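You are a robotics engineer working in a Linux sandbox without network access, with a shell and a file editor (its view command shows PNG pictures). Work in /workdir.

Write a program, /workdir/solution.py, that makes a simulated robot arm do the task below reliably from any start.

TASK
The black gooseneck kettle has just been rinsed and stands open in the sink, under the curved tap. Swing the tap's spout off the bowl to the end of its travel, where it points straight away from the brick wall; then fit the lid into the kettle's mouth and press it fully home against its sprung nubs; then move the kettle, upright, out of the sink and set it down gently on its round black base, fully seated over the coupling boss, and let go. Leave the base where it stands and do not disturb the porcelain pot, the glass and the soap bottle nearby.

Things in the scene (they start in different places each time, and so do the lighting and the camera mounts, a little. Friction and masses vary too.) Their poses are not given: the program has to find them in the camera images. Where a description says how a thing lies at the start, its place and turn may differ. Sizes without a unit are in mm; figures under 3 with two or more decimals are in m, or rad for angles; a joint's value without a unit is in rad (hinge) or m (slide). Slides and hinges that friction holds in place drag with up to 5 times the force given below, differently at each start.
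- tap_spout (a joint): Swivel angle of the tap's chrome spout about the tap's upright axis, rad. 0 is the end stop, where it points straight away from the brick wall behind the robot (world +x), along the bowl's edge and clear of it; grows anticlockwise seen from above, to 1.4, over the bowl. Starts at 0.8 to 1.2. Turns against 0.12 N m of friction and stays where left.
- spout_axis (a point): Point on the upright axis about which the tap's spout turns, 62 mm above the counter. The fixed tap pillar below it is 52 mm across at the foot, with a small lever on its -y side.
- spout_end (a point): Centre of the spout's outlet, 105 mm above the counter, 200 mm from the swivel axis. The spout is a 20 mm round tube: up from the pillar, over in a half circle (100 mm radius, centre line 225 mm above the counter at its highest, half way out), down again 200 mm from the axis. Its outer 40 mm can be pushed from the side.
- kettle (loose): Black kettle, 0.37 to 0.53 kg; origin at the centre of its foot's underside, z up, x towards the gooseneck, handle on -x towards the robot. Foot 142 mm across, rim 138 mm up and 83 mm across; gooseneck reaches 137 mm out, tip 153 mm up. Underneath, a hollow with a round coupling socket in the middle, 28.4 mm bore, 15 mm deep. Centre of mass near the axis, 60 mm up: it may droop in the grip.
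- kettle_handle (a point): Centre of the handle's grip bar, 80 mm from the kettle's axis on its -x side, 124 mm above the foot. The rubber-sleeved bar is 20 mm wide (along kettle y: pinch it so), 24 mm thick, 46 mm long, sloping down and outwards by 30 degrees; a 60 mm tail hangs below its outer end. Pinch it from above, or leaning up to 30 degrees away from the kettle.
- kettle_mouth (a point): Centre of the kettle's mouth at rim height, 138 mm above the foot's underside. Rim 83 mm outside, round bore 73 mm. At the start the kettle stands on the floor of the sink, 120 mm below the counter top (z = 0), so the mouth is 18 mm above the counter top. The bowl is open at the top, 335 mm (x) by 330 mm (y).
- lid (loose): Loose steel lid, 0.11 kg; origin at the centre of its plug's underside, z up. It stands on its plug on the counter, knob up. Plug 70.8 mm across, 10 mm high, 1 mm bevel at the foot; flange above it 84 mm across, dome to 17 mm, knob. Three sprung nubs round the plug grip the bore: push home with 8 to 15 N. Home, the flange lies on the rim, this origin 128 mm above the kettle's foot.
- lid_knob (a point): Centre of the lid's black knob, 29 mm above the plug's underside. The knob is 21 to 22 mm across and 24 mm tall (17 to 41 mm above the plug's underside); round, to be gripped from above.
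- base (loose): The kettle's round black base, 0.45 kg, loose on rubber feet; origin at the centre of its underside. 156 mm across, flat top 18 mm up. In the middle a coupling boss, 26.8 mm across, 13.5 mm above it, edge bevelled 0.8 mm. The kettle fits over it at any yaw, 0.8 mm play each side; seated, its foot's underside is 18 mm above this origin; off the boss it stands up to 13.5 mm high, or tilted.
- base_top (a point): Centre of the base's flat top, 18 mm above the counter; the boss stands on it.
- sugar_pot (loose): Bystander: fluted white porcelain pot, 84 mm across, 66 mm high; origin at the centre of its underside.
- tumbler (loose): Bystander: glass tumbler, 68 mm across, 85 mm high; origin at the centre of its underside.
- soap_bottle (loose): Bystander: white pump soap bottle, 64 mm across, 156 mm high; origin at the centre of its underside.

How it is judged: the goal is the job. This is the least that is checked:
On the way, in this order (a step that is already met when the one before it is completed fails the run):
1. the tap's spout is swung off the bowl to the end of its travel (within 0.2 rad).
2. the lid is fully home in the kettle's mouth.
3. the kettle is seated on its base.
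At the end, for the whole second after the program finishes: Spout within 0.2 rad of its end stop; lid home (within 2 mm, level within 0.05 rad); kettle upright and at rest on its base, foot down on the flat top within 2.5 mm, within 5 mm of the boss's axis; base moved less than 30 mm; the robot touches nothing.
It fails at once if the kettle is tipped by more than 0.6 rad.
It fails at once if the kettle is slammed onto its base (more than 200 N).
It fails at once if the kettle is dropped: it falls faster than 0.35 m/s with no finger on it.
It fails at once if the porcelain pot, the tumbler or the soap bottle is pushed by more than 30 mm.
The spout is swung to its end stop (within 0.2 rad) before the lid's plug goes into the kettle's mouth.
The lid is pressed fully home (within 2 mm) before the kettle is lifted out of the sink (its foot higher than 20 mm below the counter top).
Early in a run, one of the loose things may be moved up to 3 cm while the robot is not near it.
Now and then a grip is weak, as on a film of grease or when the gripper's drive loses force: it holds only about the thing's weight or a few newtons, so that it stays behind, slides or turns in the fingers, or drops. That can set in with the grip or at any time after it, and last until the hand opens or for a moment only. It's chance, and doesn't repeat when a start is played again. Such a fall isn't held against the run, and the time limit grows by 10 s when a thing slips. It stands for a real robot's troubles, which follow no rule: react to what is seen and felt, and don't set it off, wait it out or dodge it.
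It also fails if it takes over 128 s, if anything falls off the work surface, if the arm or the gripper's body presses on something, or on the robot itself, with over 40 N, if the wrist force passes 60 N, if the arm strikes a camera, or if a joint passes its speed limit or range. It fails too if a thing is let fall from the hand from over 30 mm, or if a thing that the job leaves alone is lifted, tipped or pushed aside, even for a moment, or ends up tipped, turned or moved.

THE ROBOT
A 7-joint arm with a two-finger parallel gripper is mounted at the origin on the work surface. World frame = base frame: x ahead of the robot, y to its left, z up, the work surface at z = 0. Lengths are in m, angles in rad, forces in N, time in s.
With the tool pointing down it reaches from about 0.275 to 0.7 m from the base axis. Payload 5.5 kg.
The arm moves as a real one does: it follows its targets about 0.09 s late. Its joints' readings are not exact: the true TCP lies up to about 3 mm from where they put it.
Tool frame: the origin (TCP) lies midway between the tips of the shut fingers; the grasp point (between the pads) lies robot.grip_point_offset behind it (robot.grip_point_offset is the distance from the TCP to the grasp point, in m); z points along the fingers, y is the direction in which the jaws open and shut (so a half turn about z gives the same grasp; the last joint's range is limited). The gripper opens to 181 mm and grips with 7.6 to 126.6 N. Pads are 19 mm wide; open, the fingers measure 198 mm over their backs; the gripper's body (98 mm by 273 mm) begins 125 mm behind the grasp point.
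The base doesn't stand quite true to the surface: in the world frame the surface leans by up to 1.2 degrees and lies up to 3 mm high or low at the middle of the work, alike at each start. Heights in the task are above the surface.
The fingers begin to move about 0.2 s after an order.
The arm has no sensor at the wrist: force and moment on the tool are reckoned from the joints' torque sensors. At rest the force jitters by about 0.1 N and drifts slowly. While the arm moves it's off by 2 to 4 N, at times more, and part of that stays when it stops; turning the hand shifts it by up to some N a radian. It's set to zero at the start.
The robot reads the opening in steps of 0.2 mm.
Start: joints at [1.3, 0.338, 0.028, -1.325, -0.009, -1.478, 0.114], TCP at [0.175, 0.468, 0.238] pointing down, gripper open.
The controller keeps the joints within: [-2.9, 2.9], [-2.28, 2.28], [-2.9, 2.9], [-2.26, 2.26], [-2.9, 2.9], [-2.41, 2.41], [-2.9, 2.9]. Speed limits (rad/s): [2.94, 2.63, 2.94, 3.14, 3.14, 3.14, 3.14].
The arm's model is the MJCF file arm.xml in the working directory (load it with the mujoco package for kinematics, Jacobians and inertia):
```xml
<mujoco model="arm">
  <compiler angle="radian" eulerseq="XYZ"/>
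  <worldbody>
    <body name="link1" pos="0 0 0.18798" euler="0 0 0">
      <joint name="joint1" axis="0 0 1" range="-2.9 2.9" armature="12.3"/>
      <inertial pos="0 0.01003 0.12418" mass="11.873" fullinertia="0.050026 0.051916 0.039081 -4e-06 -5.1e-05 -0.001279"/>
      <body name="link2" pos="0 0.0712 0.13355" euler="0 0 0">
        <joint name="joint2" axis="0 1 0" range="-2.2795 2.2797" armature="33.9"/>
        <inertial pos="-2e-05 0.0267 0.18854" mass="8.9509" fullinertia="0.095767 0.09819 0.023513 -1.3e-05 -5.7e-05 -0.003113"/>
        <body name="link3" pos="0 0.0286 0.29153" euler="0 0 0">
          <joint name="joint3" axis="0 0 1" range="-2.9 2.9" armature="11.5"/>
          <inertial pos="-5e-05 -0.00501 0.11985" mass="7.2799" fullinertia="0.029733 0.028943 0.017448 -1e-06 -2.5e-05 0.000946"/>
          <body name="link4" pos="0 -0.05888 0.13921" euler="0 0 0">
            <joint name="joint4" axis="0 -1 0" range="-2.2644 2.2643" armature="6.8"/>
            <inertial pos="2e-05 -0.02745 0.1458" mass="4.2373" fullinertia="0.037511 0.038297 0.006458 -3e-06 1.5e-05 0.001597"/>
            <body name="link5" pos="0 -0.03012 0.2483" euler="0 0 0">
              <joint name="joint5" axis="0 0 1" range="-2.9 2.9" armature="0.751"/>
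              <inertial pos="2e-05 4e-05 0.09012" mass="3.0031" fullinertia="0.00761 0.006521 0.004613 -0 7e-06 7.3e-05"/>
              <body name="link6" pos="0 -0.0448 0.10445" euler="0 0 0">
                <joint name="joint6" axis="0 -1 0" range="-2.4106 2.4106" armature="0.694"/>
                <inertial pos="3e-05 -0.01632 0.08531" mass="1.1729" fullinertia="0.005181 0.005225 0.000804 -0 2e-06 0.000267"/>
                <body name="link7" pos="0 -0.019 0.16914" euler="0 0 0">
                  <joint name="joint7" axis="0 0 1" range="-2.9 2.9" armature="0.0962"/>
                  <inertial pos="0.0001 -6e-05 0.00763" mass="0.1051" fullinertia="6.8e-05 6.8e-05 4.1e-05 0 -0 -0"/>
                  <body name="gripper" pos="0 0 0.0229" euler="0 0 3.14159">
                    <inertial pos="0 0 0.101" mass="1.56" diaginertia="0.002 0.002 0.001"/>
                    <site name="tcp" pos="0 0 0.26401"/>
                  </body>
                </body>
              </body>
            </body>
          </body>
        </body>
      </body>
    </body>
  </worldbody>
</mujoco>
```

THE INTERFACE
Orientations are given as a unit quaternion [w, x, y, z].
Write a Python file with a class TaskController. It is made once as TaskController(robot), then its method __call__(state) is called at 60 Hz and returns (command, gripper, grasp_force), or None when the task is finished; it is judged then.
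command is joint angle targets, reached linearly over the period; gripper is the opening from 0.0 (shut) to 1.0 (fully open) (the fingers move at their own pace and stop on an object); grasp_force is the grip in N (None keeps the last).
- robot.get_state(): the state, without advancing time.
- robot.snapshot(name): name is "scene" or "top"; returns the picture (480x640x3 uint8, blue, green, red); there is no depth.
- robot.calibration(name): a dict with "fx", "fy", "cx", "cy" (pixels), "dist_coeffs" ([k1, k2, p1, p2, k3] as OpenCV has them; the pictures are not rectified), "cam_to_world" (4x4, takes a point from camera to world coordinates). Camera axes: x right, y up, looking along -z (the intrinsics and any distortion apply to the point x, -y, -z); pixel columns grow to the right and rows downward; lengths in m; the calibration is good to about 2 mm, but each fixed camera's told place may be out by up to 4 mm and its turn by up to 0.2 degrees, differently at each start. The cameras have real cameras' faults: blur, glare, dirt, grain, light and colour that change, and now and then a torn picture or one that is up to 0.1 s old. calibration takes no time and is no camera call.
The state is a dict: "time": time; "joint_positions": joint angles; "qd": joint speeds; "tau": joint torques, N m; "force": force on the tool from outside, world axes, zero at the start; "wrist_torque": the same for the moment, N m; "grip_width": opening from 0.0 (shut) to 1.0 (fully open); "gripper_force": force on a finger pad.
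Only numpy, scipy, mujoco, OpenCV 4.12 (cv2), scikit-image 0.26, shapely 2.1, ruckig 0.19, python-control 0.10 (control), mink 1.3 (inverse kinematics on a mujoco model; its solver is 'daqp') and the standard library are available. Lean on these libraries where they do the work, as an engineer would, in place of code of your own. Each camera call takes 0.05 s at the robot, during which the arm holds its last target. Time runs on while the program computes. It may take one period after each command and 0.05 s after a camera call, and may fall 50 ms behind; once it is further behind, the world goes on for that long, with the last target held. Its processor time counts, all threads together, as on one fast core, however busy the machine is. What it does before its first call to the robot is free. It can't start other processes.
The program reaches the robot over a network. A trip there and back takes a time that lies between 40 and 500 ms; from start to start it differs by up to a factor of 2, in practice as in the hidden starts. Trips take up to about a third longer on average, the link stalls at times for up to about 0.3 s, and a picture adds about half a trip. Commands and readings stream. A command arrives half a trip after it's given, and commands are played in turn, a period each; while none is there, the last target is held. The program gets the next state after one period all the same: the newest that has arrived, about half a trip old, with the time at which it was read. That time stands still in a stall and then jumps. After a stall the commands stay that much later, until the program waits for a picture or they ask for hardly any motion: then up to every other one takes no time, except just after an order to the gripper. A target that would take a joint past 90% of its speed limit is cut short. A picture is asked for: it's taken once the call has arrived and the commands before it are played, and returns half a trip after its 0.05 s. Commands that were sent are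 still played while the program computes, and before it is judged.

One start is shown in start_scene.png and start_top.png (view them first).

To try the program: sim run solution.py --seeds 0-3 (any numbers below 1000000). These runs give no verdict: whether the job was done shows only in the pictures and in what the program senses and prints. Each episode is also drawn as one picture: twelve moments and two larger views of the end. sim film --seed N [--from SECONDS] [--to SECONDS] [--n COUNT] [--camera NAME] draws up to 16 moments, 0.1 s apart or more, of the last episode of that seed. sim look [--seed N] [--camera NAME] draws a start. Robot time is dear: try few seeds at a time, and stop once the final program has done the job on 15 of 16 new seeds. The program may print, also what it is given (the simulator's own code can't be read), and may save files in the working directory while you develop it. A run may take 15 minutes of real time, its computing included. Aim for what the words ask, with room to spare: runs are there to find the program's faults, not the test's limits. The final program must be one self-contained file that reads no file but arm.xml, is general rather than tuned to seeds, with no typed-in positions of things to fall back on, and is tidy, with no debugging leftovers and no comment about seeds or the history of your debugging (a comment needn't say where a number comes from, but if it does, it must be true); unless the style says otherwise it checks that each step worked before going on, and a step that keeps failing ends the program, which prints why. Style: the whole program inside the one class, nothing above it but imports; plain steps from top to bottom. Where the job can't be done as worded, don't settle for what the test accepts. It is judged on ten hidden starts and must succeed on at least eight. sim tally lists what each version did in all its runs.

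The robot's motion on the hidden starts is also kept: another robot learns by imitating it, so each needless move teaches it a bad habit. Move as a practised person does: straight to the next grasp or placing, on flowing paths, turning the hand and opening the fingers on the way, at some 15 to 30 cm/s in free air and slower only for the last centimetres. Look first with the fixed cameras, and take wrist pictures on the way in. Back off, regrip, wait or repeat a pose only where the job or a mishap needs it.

View /workdir/start_scene.png

View /workdir/start_top.png

```bash
cd /workdir; ls -la; cat arm.xml | head -5; sim --help; nproc; python -V
```

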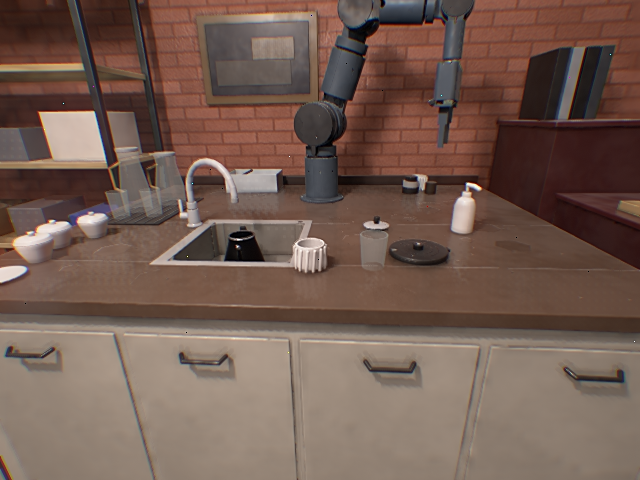

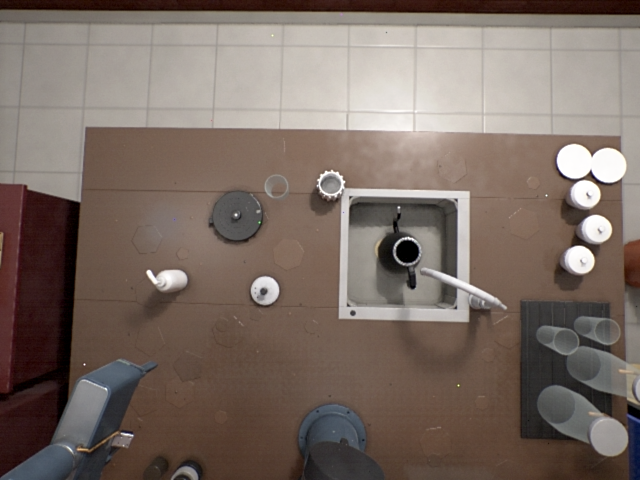

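```text
total 704
drwxr-xr-x  3 agent agent   4096 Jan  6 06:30 .
drwxr-xr-x 23 root  root    4096 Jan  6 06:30 ..
-rw-r--r--  1 agent agent   2426 Jan  1  1970 arm.xml
drwxr-xr-x  2 agent agent   4096 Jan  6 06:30 pics
-rw-r--r--  1 agent agent 340502 Jan  1  1970 start_scene.png
-rw-r--r--  1 agent agent 359782 Jan  1  1970 start_top.png
<mujoco model="arm">
  <compiler angle="radian" eulerseq="XYZ"/>
  <worldbody>
    <body name="link1" pos="0 0 0.18798" euler="0 0 0">
      <joint name="joint1" axis="0 0 1" range="-2.9 2.9" armature="12.3"/>
usage: sim [-h] {run,look,film,tally} ...

positional arguments:
  {run,look,film,tally}

options:
  -h, --help            show this help message and exit
4
Python 3.13.15
```

```bash
cd /workdir; sim run --help; sim look --help; sim film --help; sim tally --help; ls pics; pip list 2>/dev/null
```

```text
usage: sim run [-h] [--seeds SEEDS] [--film] program

positional arguments:
  program

options:
  -h, --help     show this help message and exit
  --seeds SEEDS
  --film
usage: sim look [-h] [--seed SEED] [--camera CAMERA]

options:
  -h, --help       show this help message and exit
  --seed SEED
  --camera CAMERA
usage: sim film [-h] [--seed SEED] [--from START] [--to STOP] [--n N]
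                [--camera CAMERA]

options:
  -h, --help       show this help message and exit
  --seed SEED
  --from START
  --to STOP
  --n N
  --camera CAMERA
usage: sim tally [-h] [program]

positional arguments:
  program

options:
  -h, --help  show this help message and exit
```

```bash
cd /workdir; for s in 0 1 2; do sim look --seed $s; done; sim look --seed 0 --camera top; ls -la pics
```

```text
picture: /workdir/pics/look_1.png
picture: /workdir/pics/look_2.png
picture: /workdir/pics/look_3.png
picture: /workdir/pics/look_4.png
total 1828
drwxr-xr-x 2 agent agent   4096 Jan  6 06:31 .
drwxr-xr-x 3 agent agent   4096 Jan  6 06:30 ..
-rw-r--r-- 1 agent agent 762940 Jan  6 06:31 look_1.png
-rw-r--r-- 1 agent agent 422117 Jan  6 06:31 look_2.png
-rw-r--r-- 1 agent agent 371124 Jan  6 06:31 look_3.png
-rw-r--r-- 1 agent agent 294931 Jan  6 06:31 look_4.png
```

View /workdir/pics/look_1.png

View /workdir/pics/look_2.png

View /workdir/pics/look_4.png

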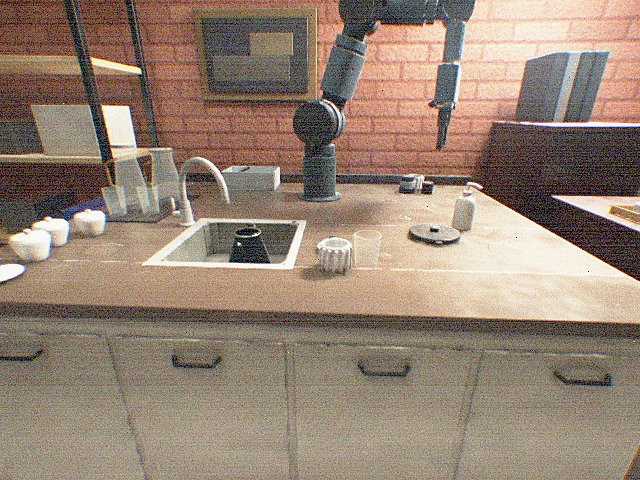

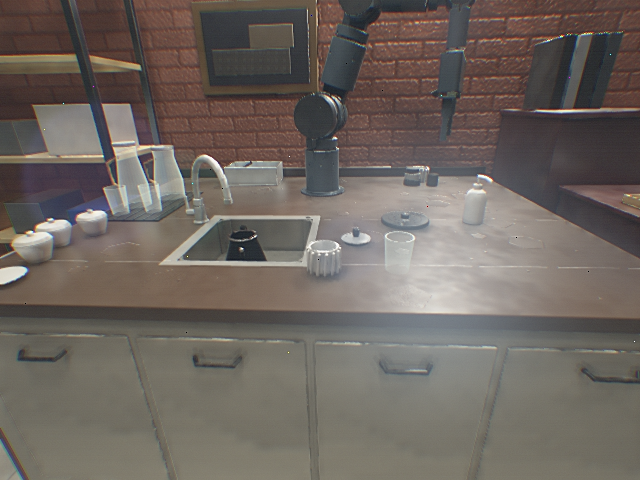

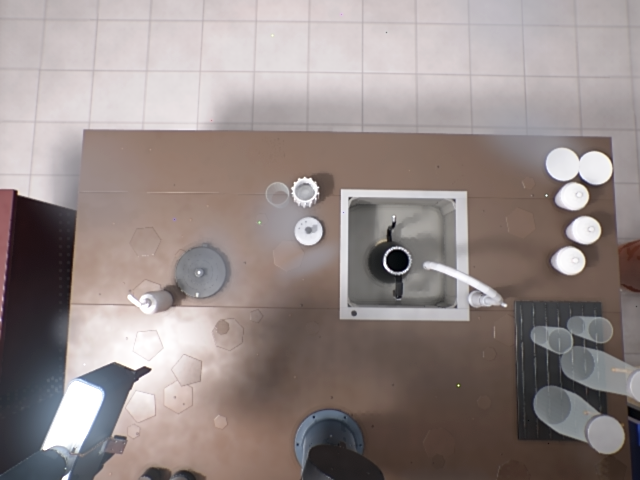

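```bash
cd /workdir; mkdir -p data dev; cat > dev/capture.py <<'E'
import numpy as np, pickle, time, os
class TaskController:
    def __init__(self, robot):
        self.r=robot
        print([a for a in dir(robot) if not a.startswith('_')], robot.grip_point_offset)
        d={'cal':{n:robot.calibration(n) for n in('top','scene')},'top':[],'scene':[]}
        s=robot.get_state(); print(s)
        for i in range(3):
            for n in('top','scene'):
                d[n].append(robot.snapshot(n)); print(n,robot.get_state()['time'],end='; ')
        k=len([f for f in os.listdir('/workdir/data') if f.startswith('cap')])
        pickle.dump(d,open('/workdir/data/cap_%d.pkl'%time.time_ns(),'wb'))
        print(d['cal'])
    def __call__(self,s): return None
E
time sim run dev/capture.py --seeds 0-1; ls data pics
```

```text
seed 0: ran (4.2 s)
  peaks (forces smoothed over 0.04 s; joint_speed as a share of its limit): {'wrist_N': 0.04, 'joint_speed': 0.0}
  printed:
    ['MotionError', 'calibration', 'get_state', 'grip_point_offset', 'snapshot'] 0.0115
    {'time': 0.0, 'joint_positions': array([ 1.29979273,  0.33866356,  0.02809993, -1.32553672, -0.00920316,
           -1.47852701,  0.11411804]), 'qd': array([-0.00098233, -0.00062775, -0.00098733,  0.00047992,  0.00056838,
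            0.000744  ,  0.00043753]), 'tau': array([-2.12044166e-01, -7.06562612e+01, -3.31480821e+00,  3.46526051e+01,
           -1.75546963e+00,  3.51520477e-02,  4.24281454e-03]), 'force': array([0., 0., 0.]), 'wrist_torque': array([-0.0029703 , -0.0019213 , -0.00446781]), 'gripper_force': 0.0, 'grip_width': 1.000298606502986}
    top 0.3333; scene 0.7833; top 1.2667; scene 1.7333; top 2.2417; scene 2.7167; {'top': {'fx': 391.42, 'fy': 390.97, 'cx': 319.06, 'cy': 238.53, 'dist_coeffs': array([-0.05472,  0.0615 ,  0.0004 ,  0.00075, -0.02051]), 'cam_to_world': array([[ 0.01251626,  0.99597633, -0.08873829,  0.4921362 ],
           [-0.99990847,  0.01292267,  0.00400682,  0.0412657 ],
           [ 0.00513743,  0.08868002,  0.99604692,  1.17644751],
           [ 0.        ,  0.        ,  0.        ,  1.        ]])}, 'scene': {'fx': 329.51111111111106, 'fy': 329.51111111111106, 'cx': 319.5, 'cy': 239.5, 'dist_coeffs': array([-0.0091,  0.0116,  0.    ,  0.    ,  0.    ]), 'cam_to_world': array([[-5.29569114e-02, -3.59301512e-01,  9.31717763e-01,
             1.48584968e+00],
           [ 9.98595923e-01, -2.02895456e-02,  4.89338008e-02,
             7.84935209e-02],
           [ 1.32214145e-03,  9.33000942e-01,  3.59871496e-01,
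             3.65041191e-01],
           [ 0.00000000e+00,  0.00000000e+00,  0.00000000e+00,
             1.00000000e+00]])}}
seed 1: ran (4.07 s)
  peaks (forces smoothed over 0.04 s; joint_speed as a share of its limit): {'wrist_N': 0.04, 'joint_speed': 0.0}
  printed:
    ['MotionError', 'calibration', 'get_state', 'grip_point_offset', 'snapshot'] 0.0115
    {'time': 0.0, 'joint_positions': array([ 1.2998043 ,  0.33867416,  0.0280838 , -1.32554823, -0.0091999 ,
           -1.47849642,  0.11409518]), 'qd': array([-8.21860291e-04, -2.20203865e-04,  1.10634555e-03,  1.42926517e-03,
            7.06133641e-04, -8.89741203e-05,  7.51927085e-04]), 'tau': array([-2.11425987e-01, -7.06516614e+01, -3.31259689e+00,  3.46580807e+01,
           -1.75137215e+00,  3.69187082e-02,  4.17079342e-03]), 'force': array([0., 0., 0.]), 'wrist_torque': array([ 0.00440888, -0.0100873 ,  0.00298443]), 'gripper_force': 0.0, 'grip_width': 1.000298606502986}
    top 0.3083; scene 0.7333; top 1.225; scene 1.675; top 2.1833; scene 2.6333; {'top': {'fx': 391.42, 'fy': 390.97, 'cx': 319.06, 'cy': 238.53, 'dist_coeffs': array([-0.05472,  0.0615 ,  0.0004 ,  0.00075, -0.02051]), 'cam_to_world': array([[ 0.01430652,  0.99567112, -0.09183873,  0.49391337],
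           [-0.99937694,  0.01720244,  0.03081895,  0.06109332],
           [ 0.03226539,  0.0913406 ,  0.99529686,  1.15980521],
           [ 0.        ,  0.        ,  0.        ,  1.        ]])}, 'scene': {'fx': 329.51111111111106, 'fy': 329.51111111111106, 'cx': 319.5, 'cy': 239.5, 'dist_coeffs': array([-0.0091,  0.0116,  0.    ,  0.    ,  0.    ]), 'cam_to_world': array([[-0.06964488, -0.3845126 ,  0.92048881,  1.46914314],
           [ 0.99726193, -0.00383721,  0.07385069,  0.09867049],
           [-0.02486441,  0.92311177,  0.38372702,  0.36733745],
           [ 0.        ,  0.        ,  0.        ,  1.        ]])}}
2 run
data:
cap_1799217102012126530.pkl
cap_1799217102095560960.pkl

pics:
look_1.png
look_2.png
look_3.png
look_4.png

real	0m7.079s
user	0m0.025s
sys	0m0.005s
```

```bash
cd /workdir; rm data/*; cat > dev/capture.py <<'E'
import numpy as np, pickle, time, os
class TaskController:
    def __init__(self, robot):
        d={'cal':{n:robot.calibration(n) for n in('top','scene')},'top':[],'scene':[]}
        for i in range(2):
            for n in('top','scene'):
                d[n].append(robot.snapshot(n))
        f='/workdir/data/cap_%d.pkl'%time.time_ns()
        pickle.dump(d,open(f,'wb'))
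        print(f,robot.get_state()['time'])
    def __call__(self,s): return None
E
sim run dev/capture.py --seeds 0-15 > dev/cap.log; python - <<'E'
import re,os
t=open('/workdir/dev/cap.log').read()
for s,f,tt in re.findall(r'seed (\d+):.*?(/workdir/data/cap_\d+.pkl) ([\d.]+)',t,re.S):
    os.rename(f,'/workdir/data/s%s.pkl'%s); print(s,tt)
E
cat > dev/mont.py <<'E'
import pickle,cv2,numpy as np
T=[];S=[]
for s in range(16):
    d=pickle.load(open(f'data/s{s}.pkl','rb'))
    T.append(cv2.resize(d['top'][0][140:350,120:540],None,fx=1.8,fy=1.8,interpolation=cv2.INTER_CUBIC))
    S.append(cv2.resize(d['scene'][0][140:290,130:510],None,fx=2,fy=2,interpolation=cv2.INTER_CUBIC))
for k in range(2):
    cv2.imwrite(f'pics/T{k}.png',np.vstack([np.hstack(T[k*8+i*2:k*8+i*2+2]) for i in range(4)]))
    cv2.imwrite(f'pics/S{k}.png',np.vstack([np.hstack(S[k*8+i*2:k*8+i*2+2]) for i in range(4)]))
E
python dev/mont.py
```

View /workdir/pics/T0.png

View /workdir/pics/T1.png

View /workdir/pics/S0.png

View /workdir/pics/S1.png

```text
0 1.7333
1 1.675
2 2.15
3 1.4833
4 2.0333
5 2.175
6 1.4167
7 1.75
8 1.8167
9 1.3667
10 2.225
11 2.1083
12 1.6833
13 2.125
14 1.4833
15 1.6167
```

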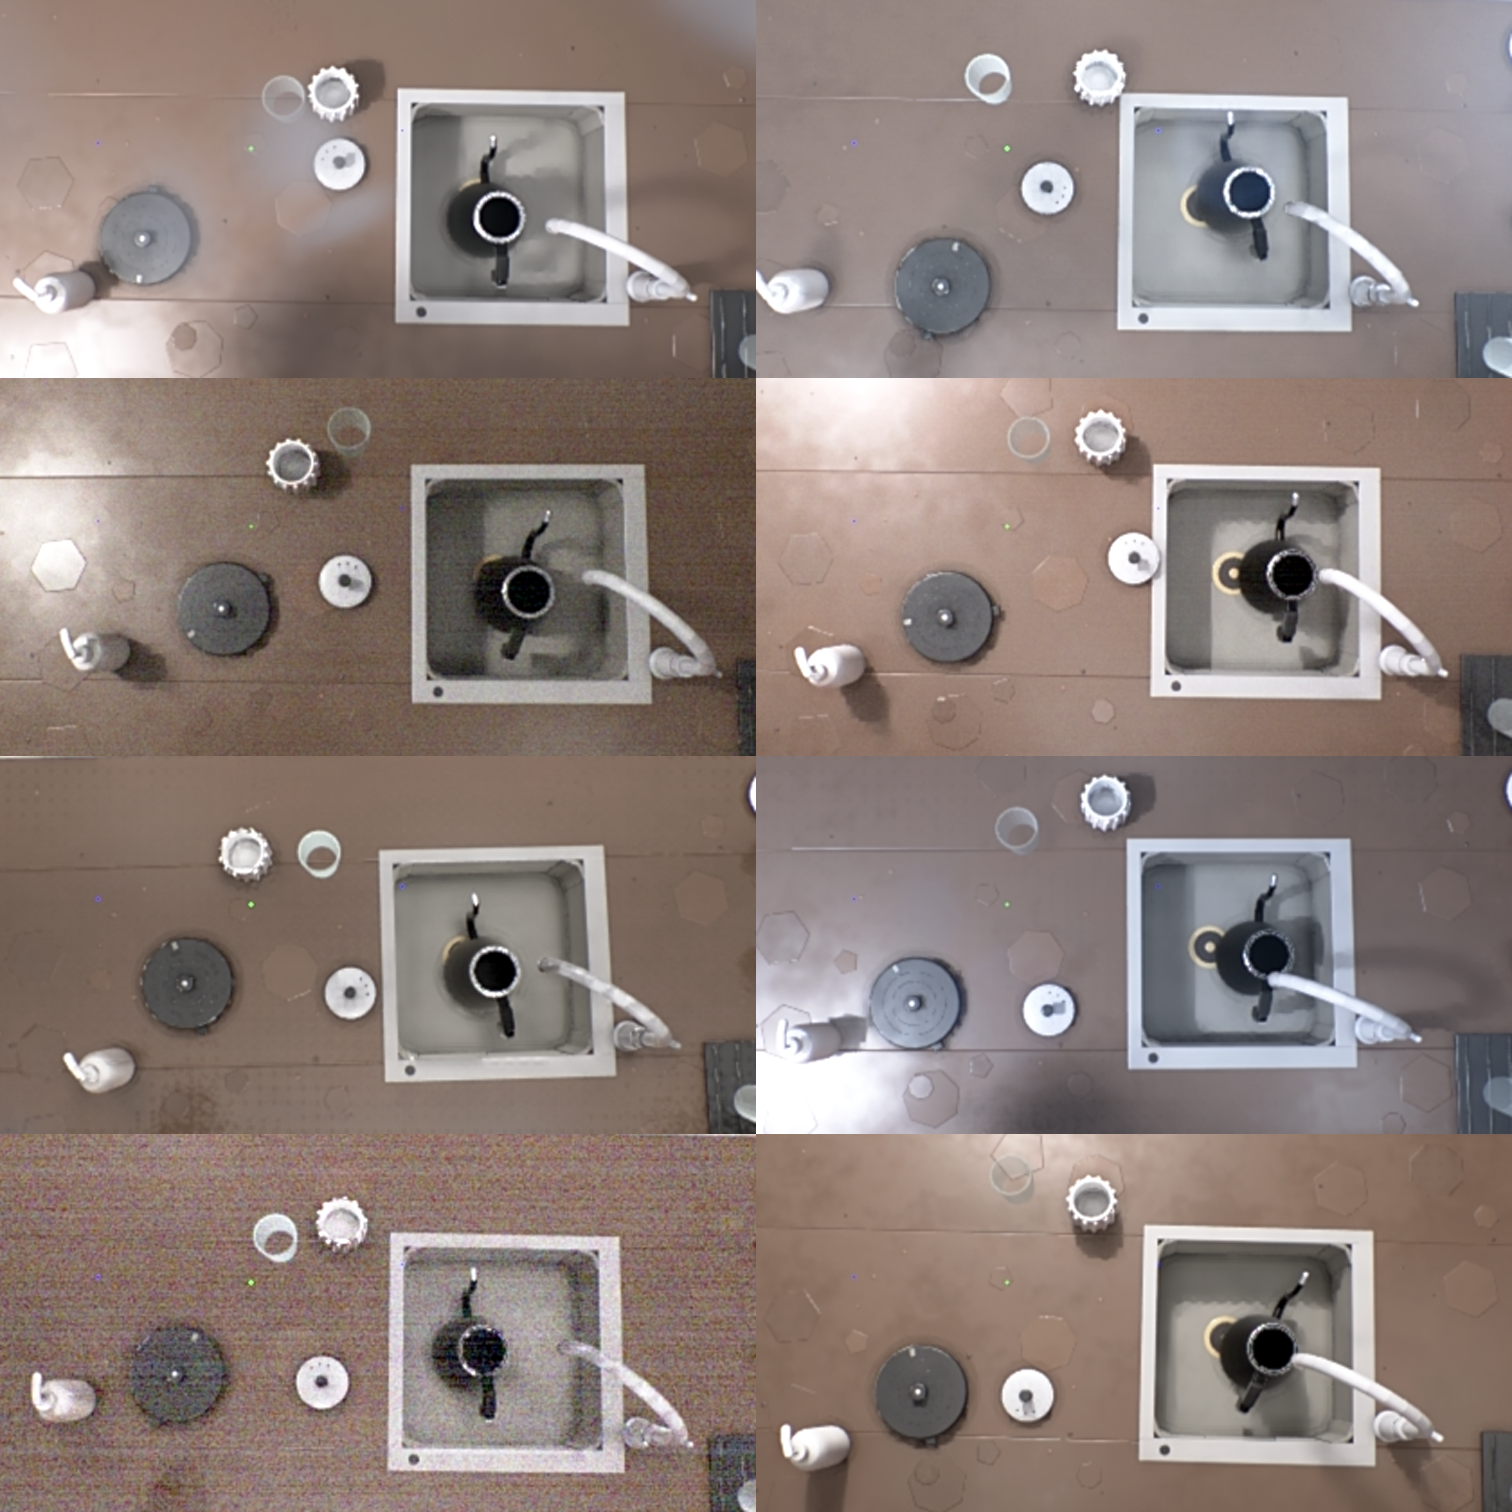

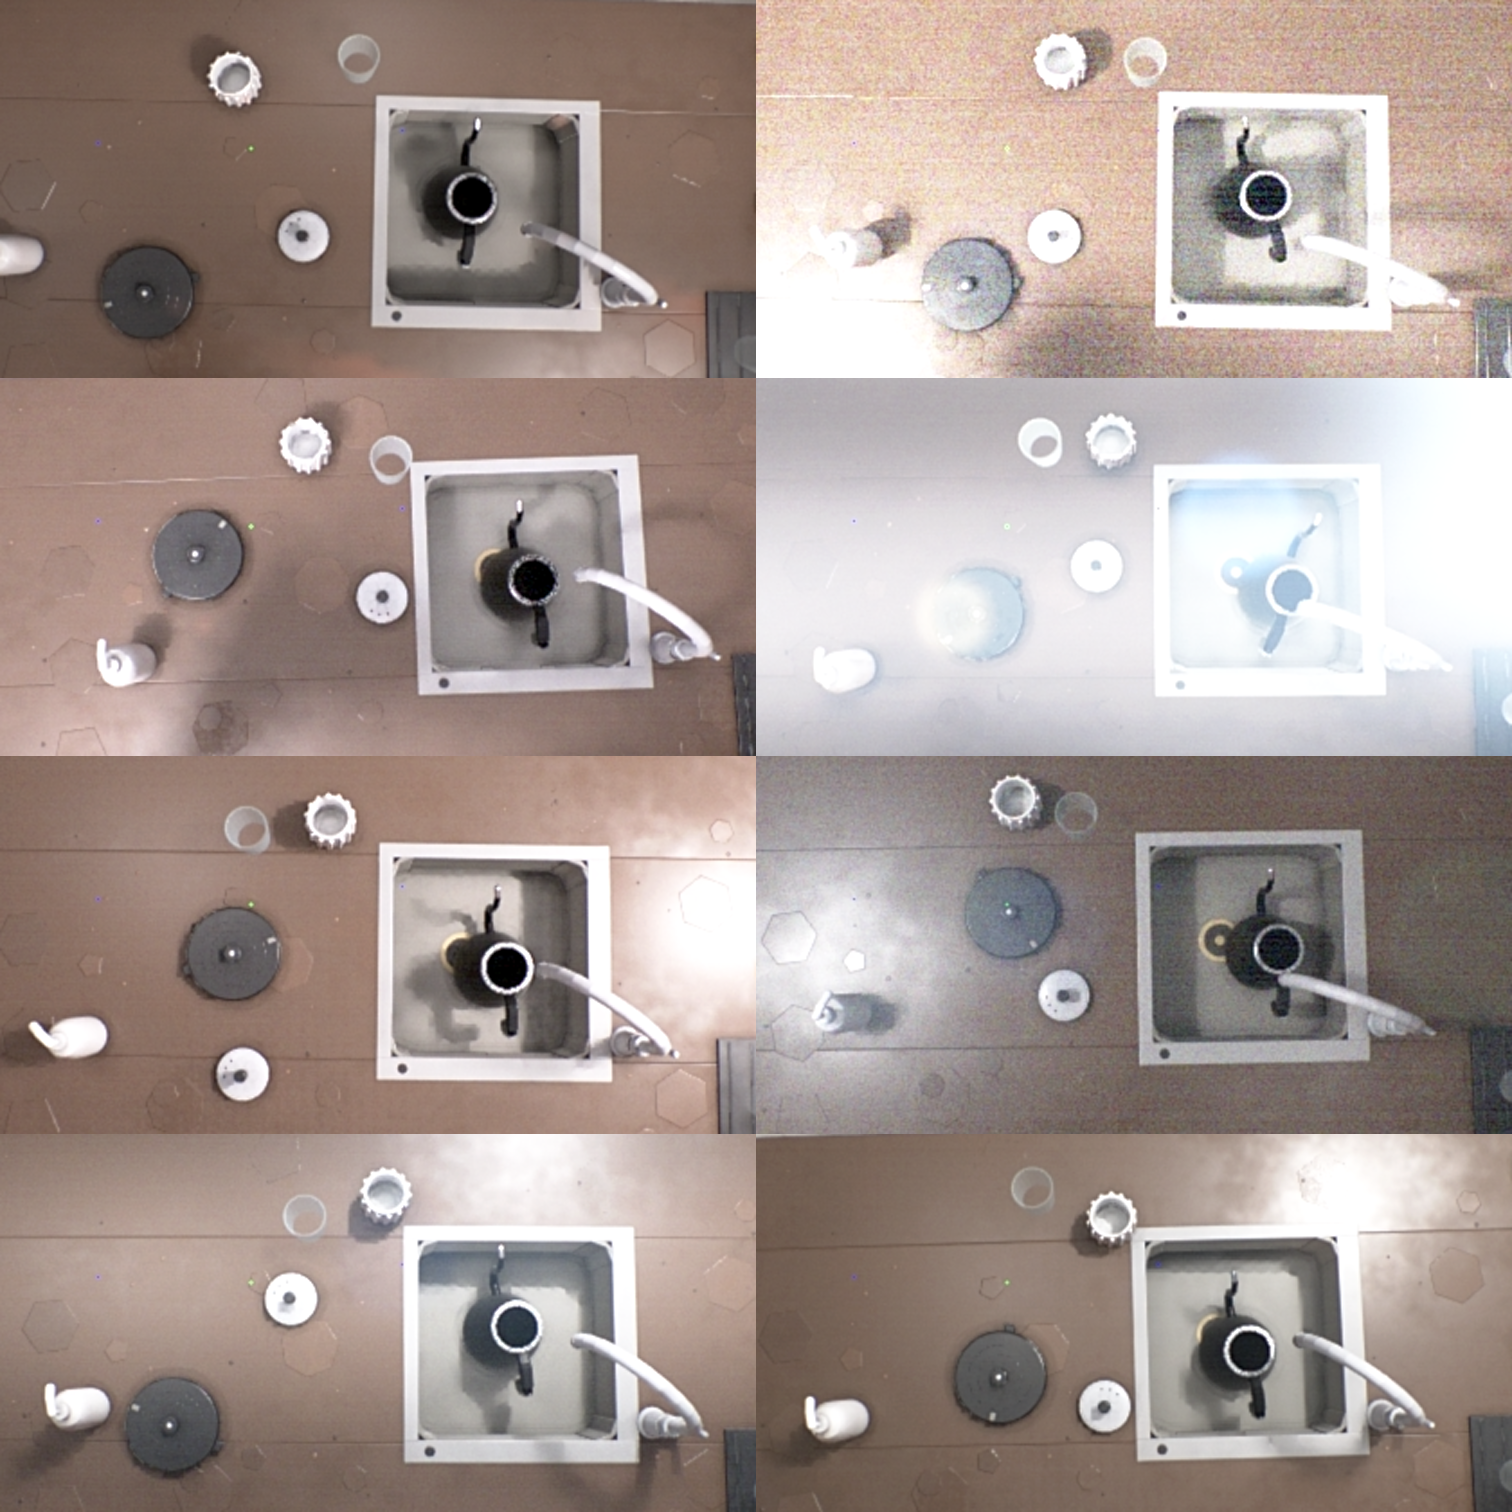

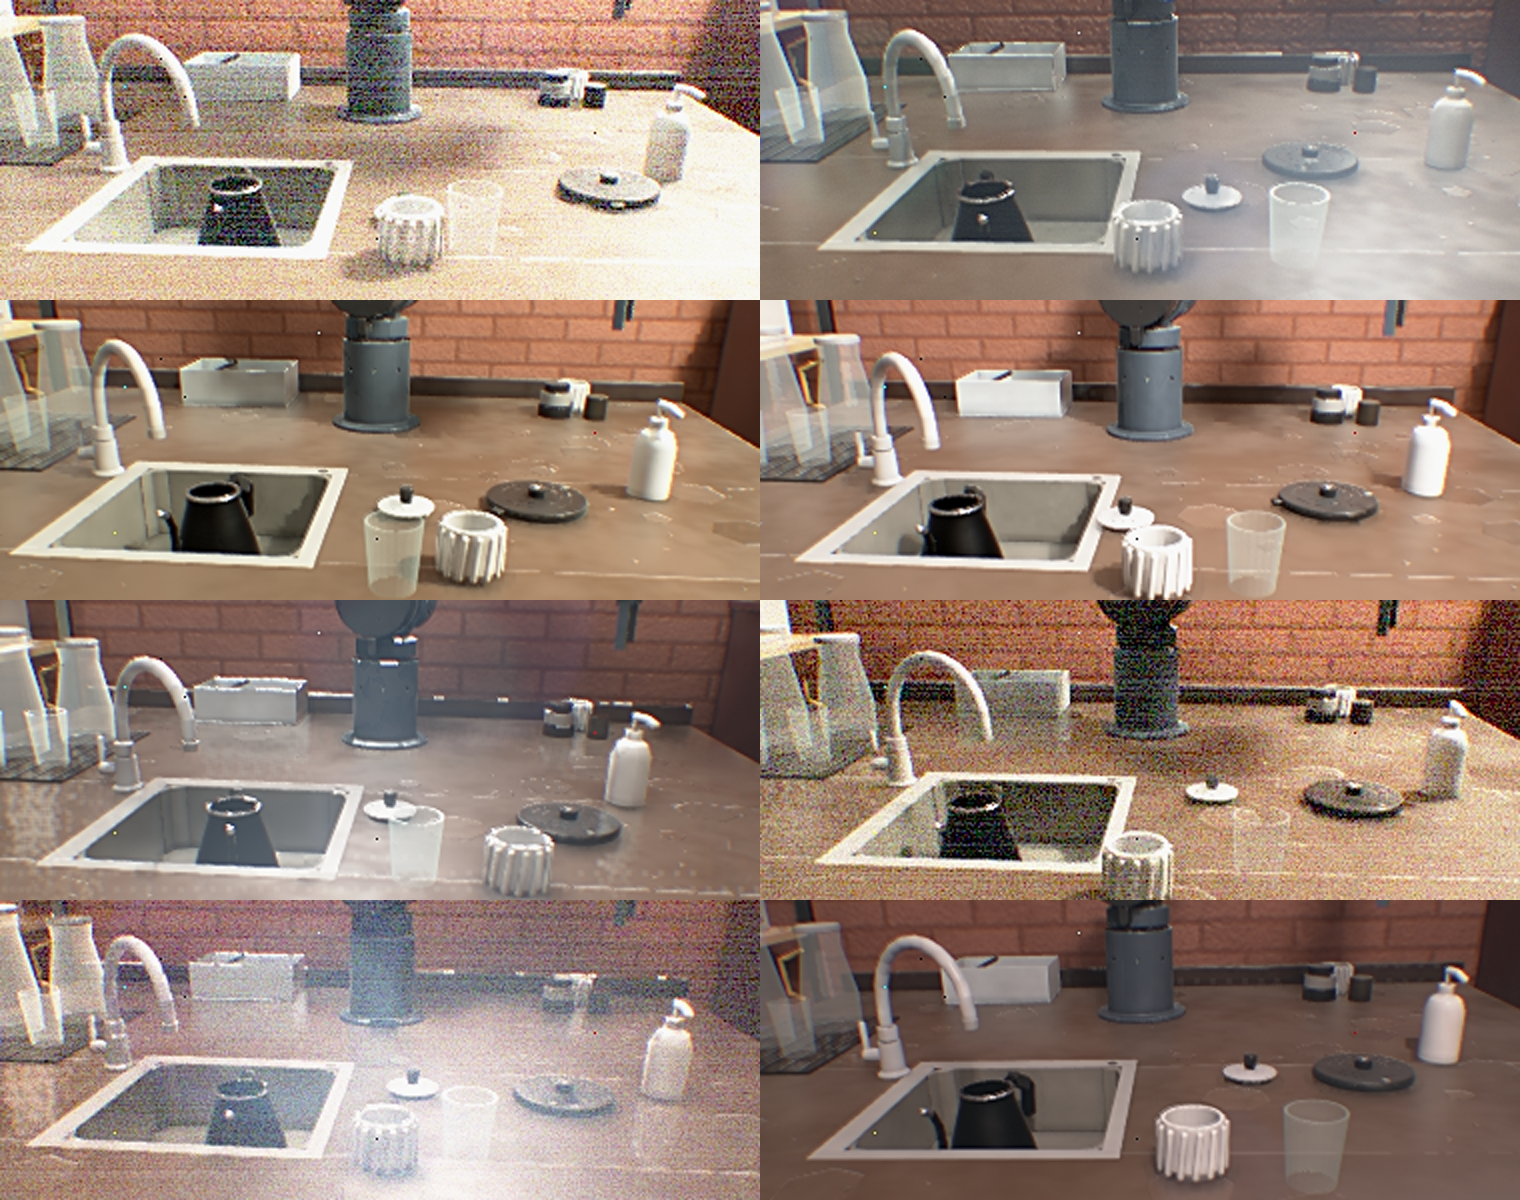

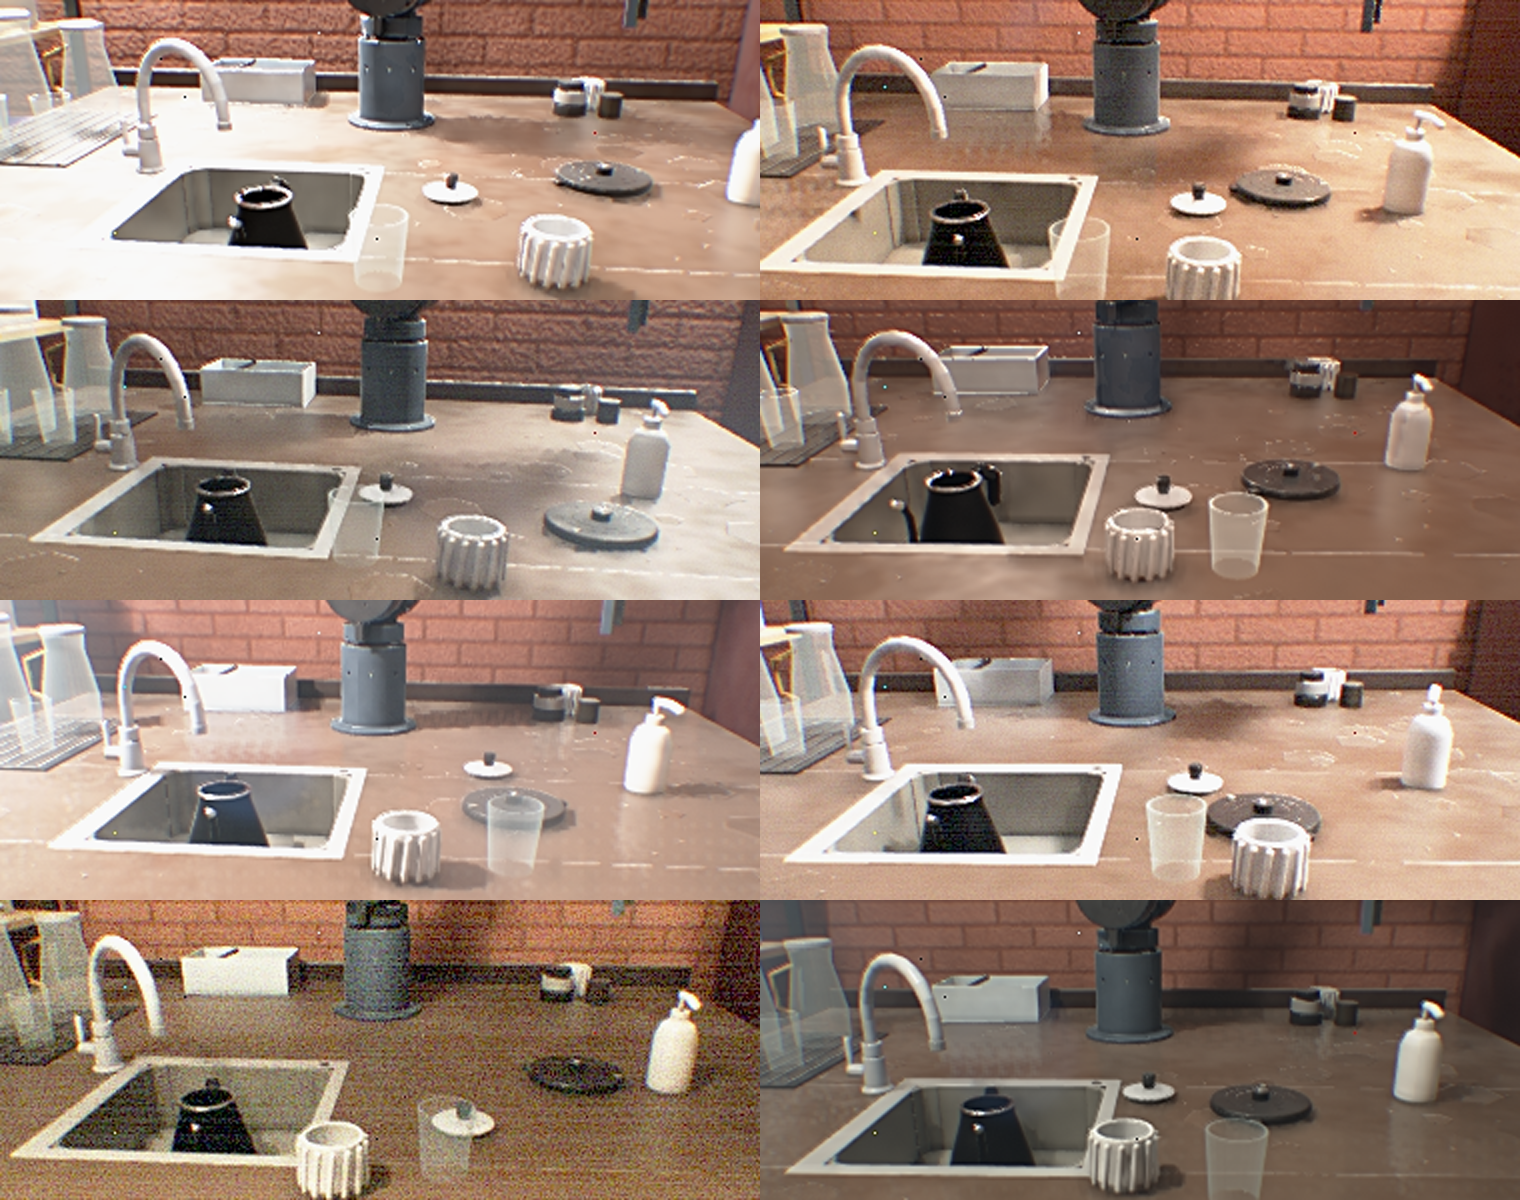

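```bash
cd /workdir; cat > dev/common.py <<'E'
import pickle,cv2,numpy as np
def load(s): return pickle.load(open(f'/workdir/data/s{s}.pkl','rb'))
def proj(cal,P):
    P=np.asarray(P,float);T=cal['cam_to_world'];c=(P-T[:3,3])@T[:3,:3]
    x=c[...,0]/-c[...,2];y=c[...,1]/c[...,2];k1,k2,p1,p2,k3=cal['dist_coeffs'];r=x*x+y*y
    g=1+r*(k1+r*(k2+r*k3))
    return np.stack([cal['fx']*(x*g+2*p1*x*y+p2*(r+2*x*x))+cal['cx'],cal['fy']*(y*g+p1*(r+2*y*y)+2*p2*x*y)+cal['cy']],-1)
def warp(img,cal,z,x0,x1,y0,y1,st):
    X,Y=np.meshgrid(np.arange(x1,x0,-st),np.arange(y1,y0,-st),indexing='ij')
    uv=proj(cal,np.stack([X,Y,0*X+z],-1)).astype(np.float32)
    return cv2.remap(img,uv[...,0],uv[...,1],cv2.INTER_CUBIC)
E
cat > dev/a.py <<'E'
from common import *
ims=[];ims2=[]
for s in range(16):
    d=load(s); ims.append(warp(d['top'][0],d['cal']['top'],0,.25,.8,-.55,.55,.002).astype(float))
    print(d['cal']['top']['cam_to_world'][:3,3].round(3),d['cal']['scene']['cam_to_world'][:3,3].round(3))
m=np.mean(ims,0).astype(np.uint8)
d=load(7)
a=cv2.resize(m,None,fx=2.5,fy=2.5,interpolation=cv2.INTER_CUBIC)
b=warp(d['top'][0],d['cal']['top'],0,.25,.8,-.55,.55,.0008)
cv2.imwrite('pics/a.png',np.vstack([a[:,:1370],b[:,:1370]]))
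E
PYTHONPATH=dev python dev/a.py
```

View /workdir/pics/a.png

```text
Traceback (most recent call last):
  File "/workdir/dev/a.py", line 1, in <module>
    from common import *
  File "/workdir/dev/common.py", line 1, in <module>
    import pickle,cv2,numpy as np
ModuleNotFoundError: No module named 'cv2'
```

```text
The path /workdir/pics/a.png does not exist. Please provide a valid path.
```

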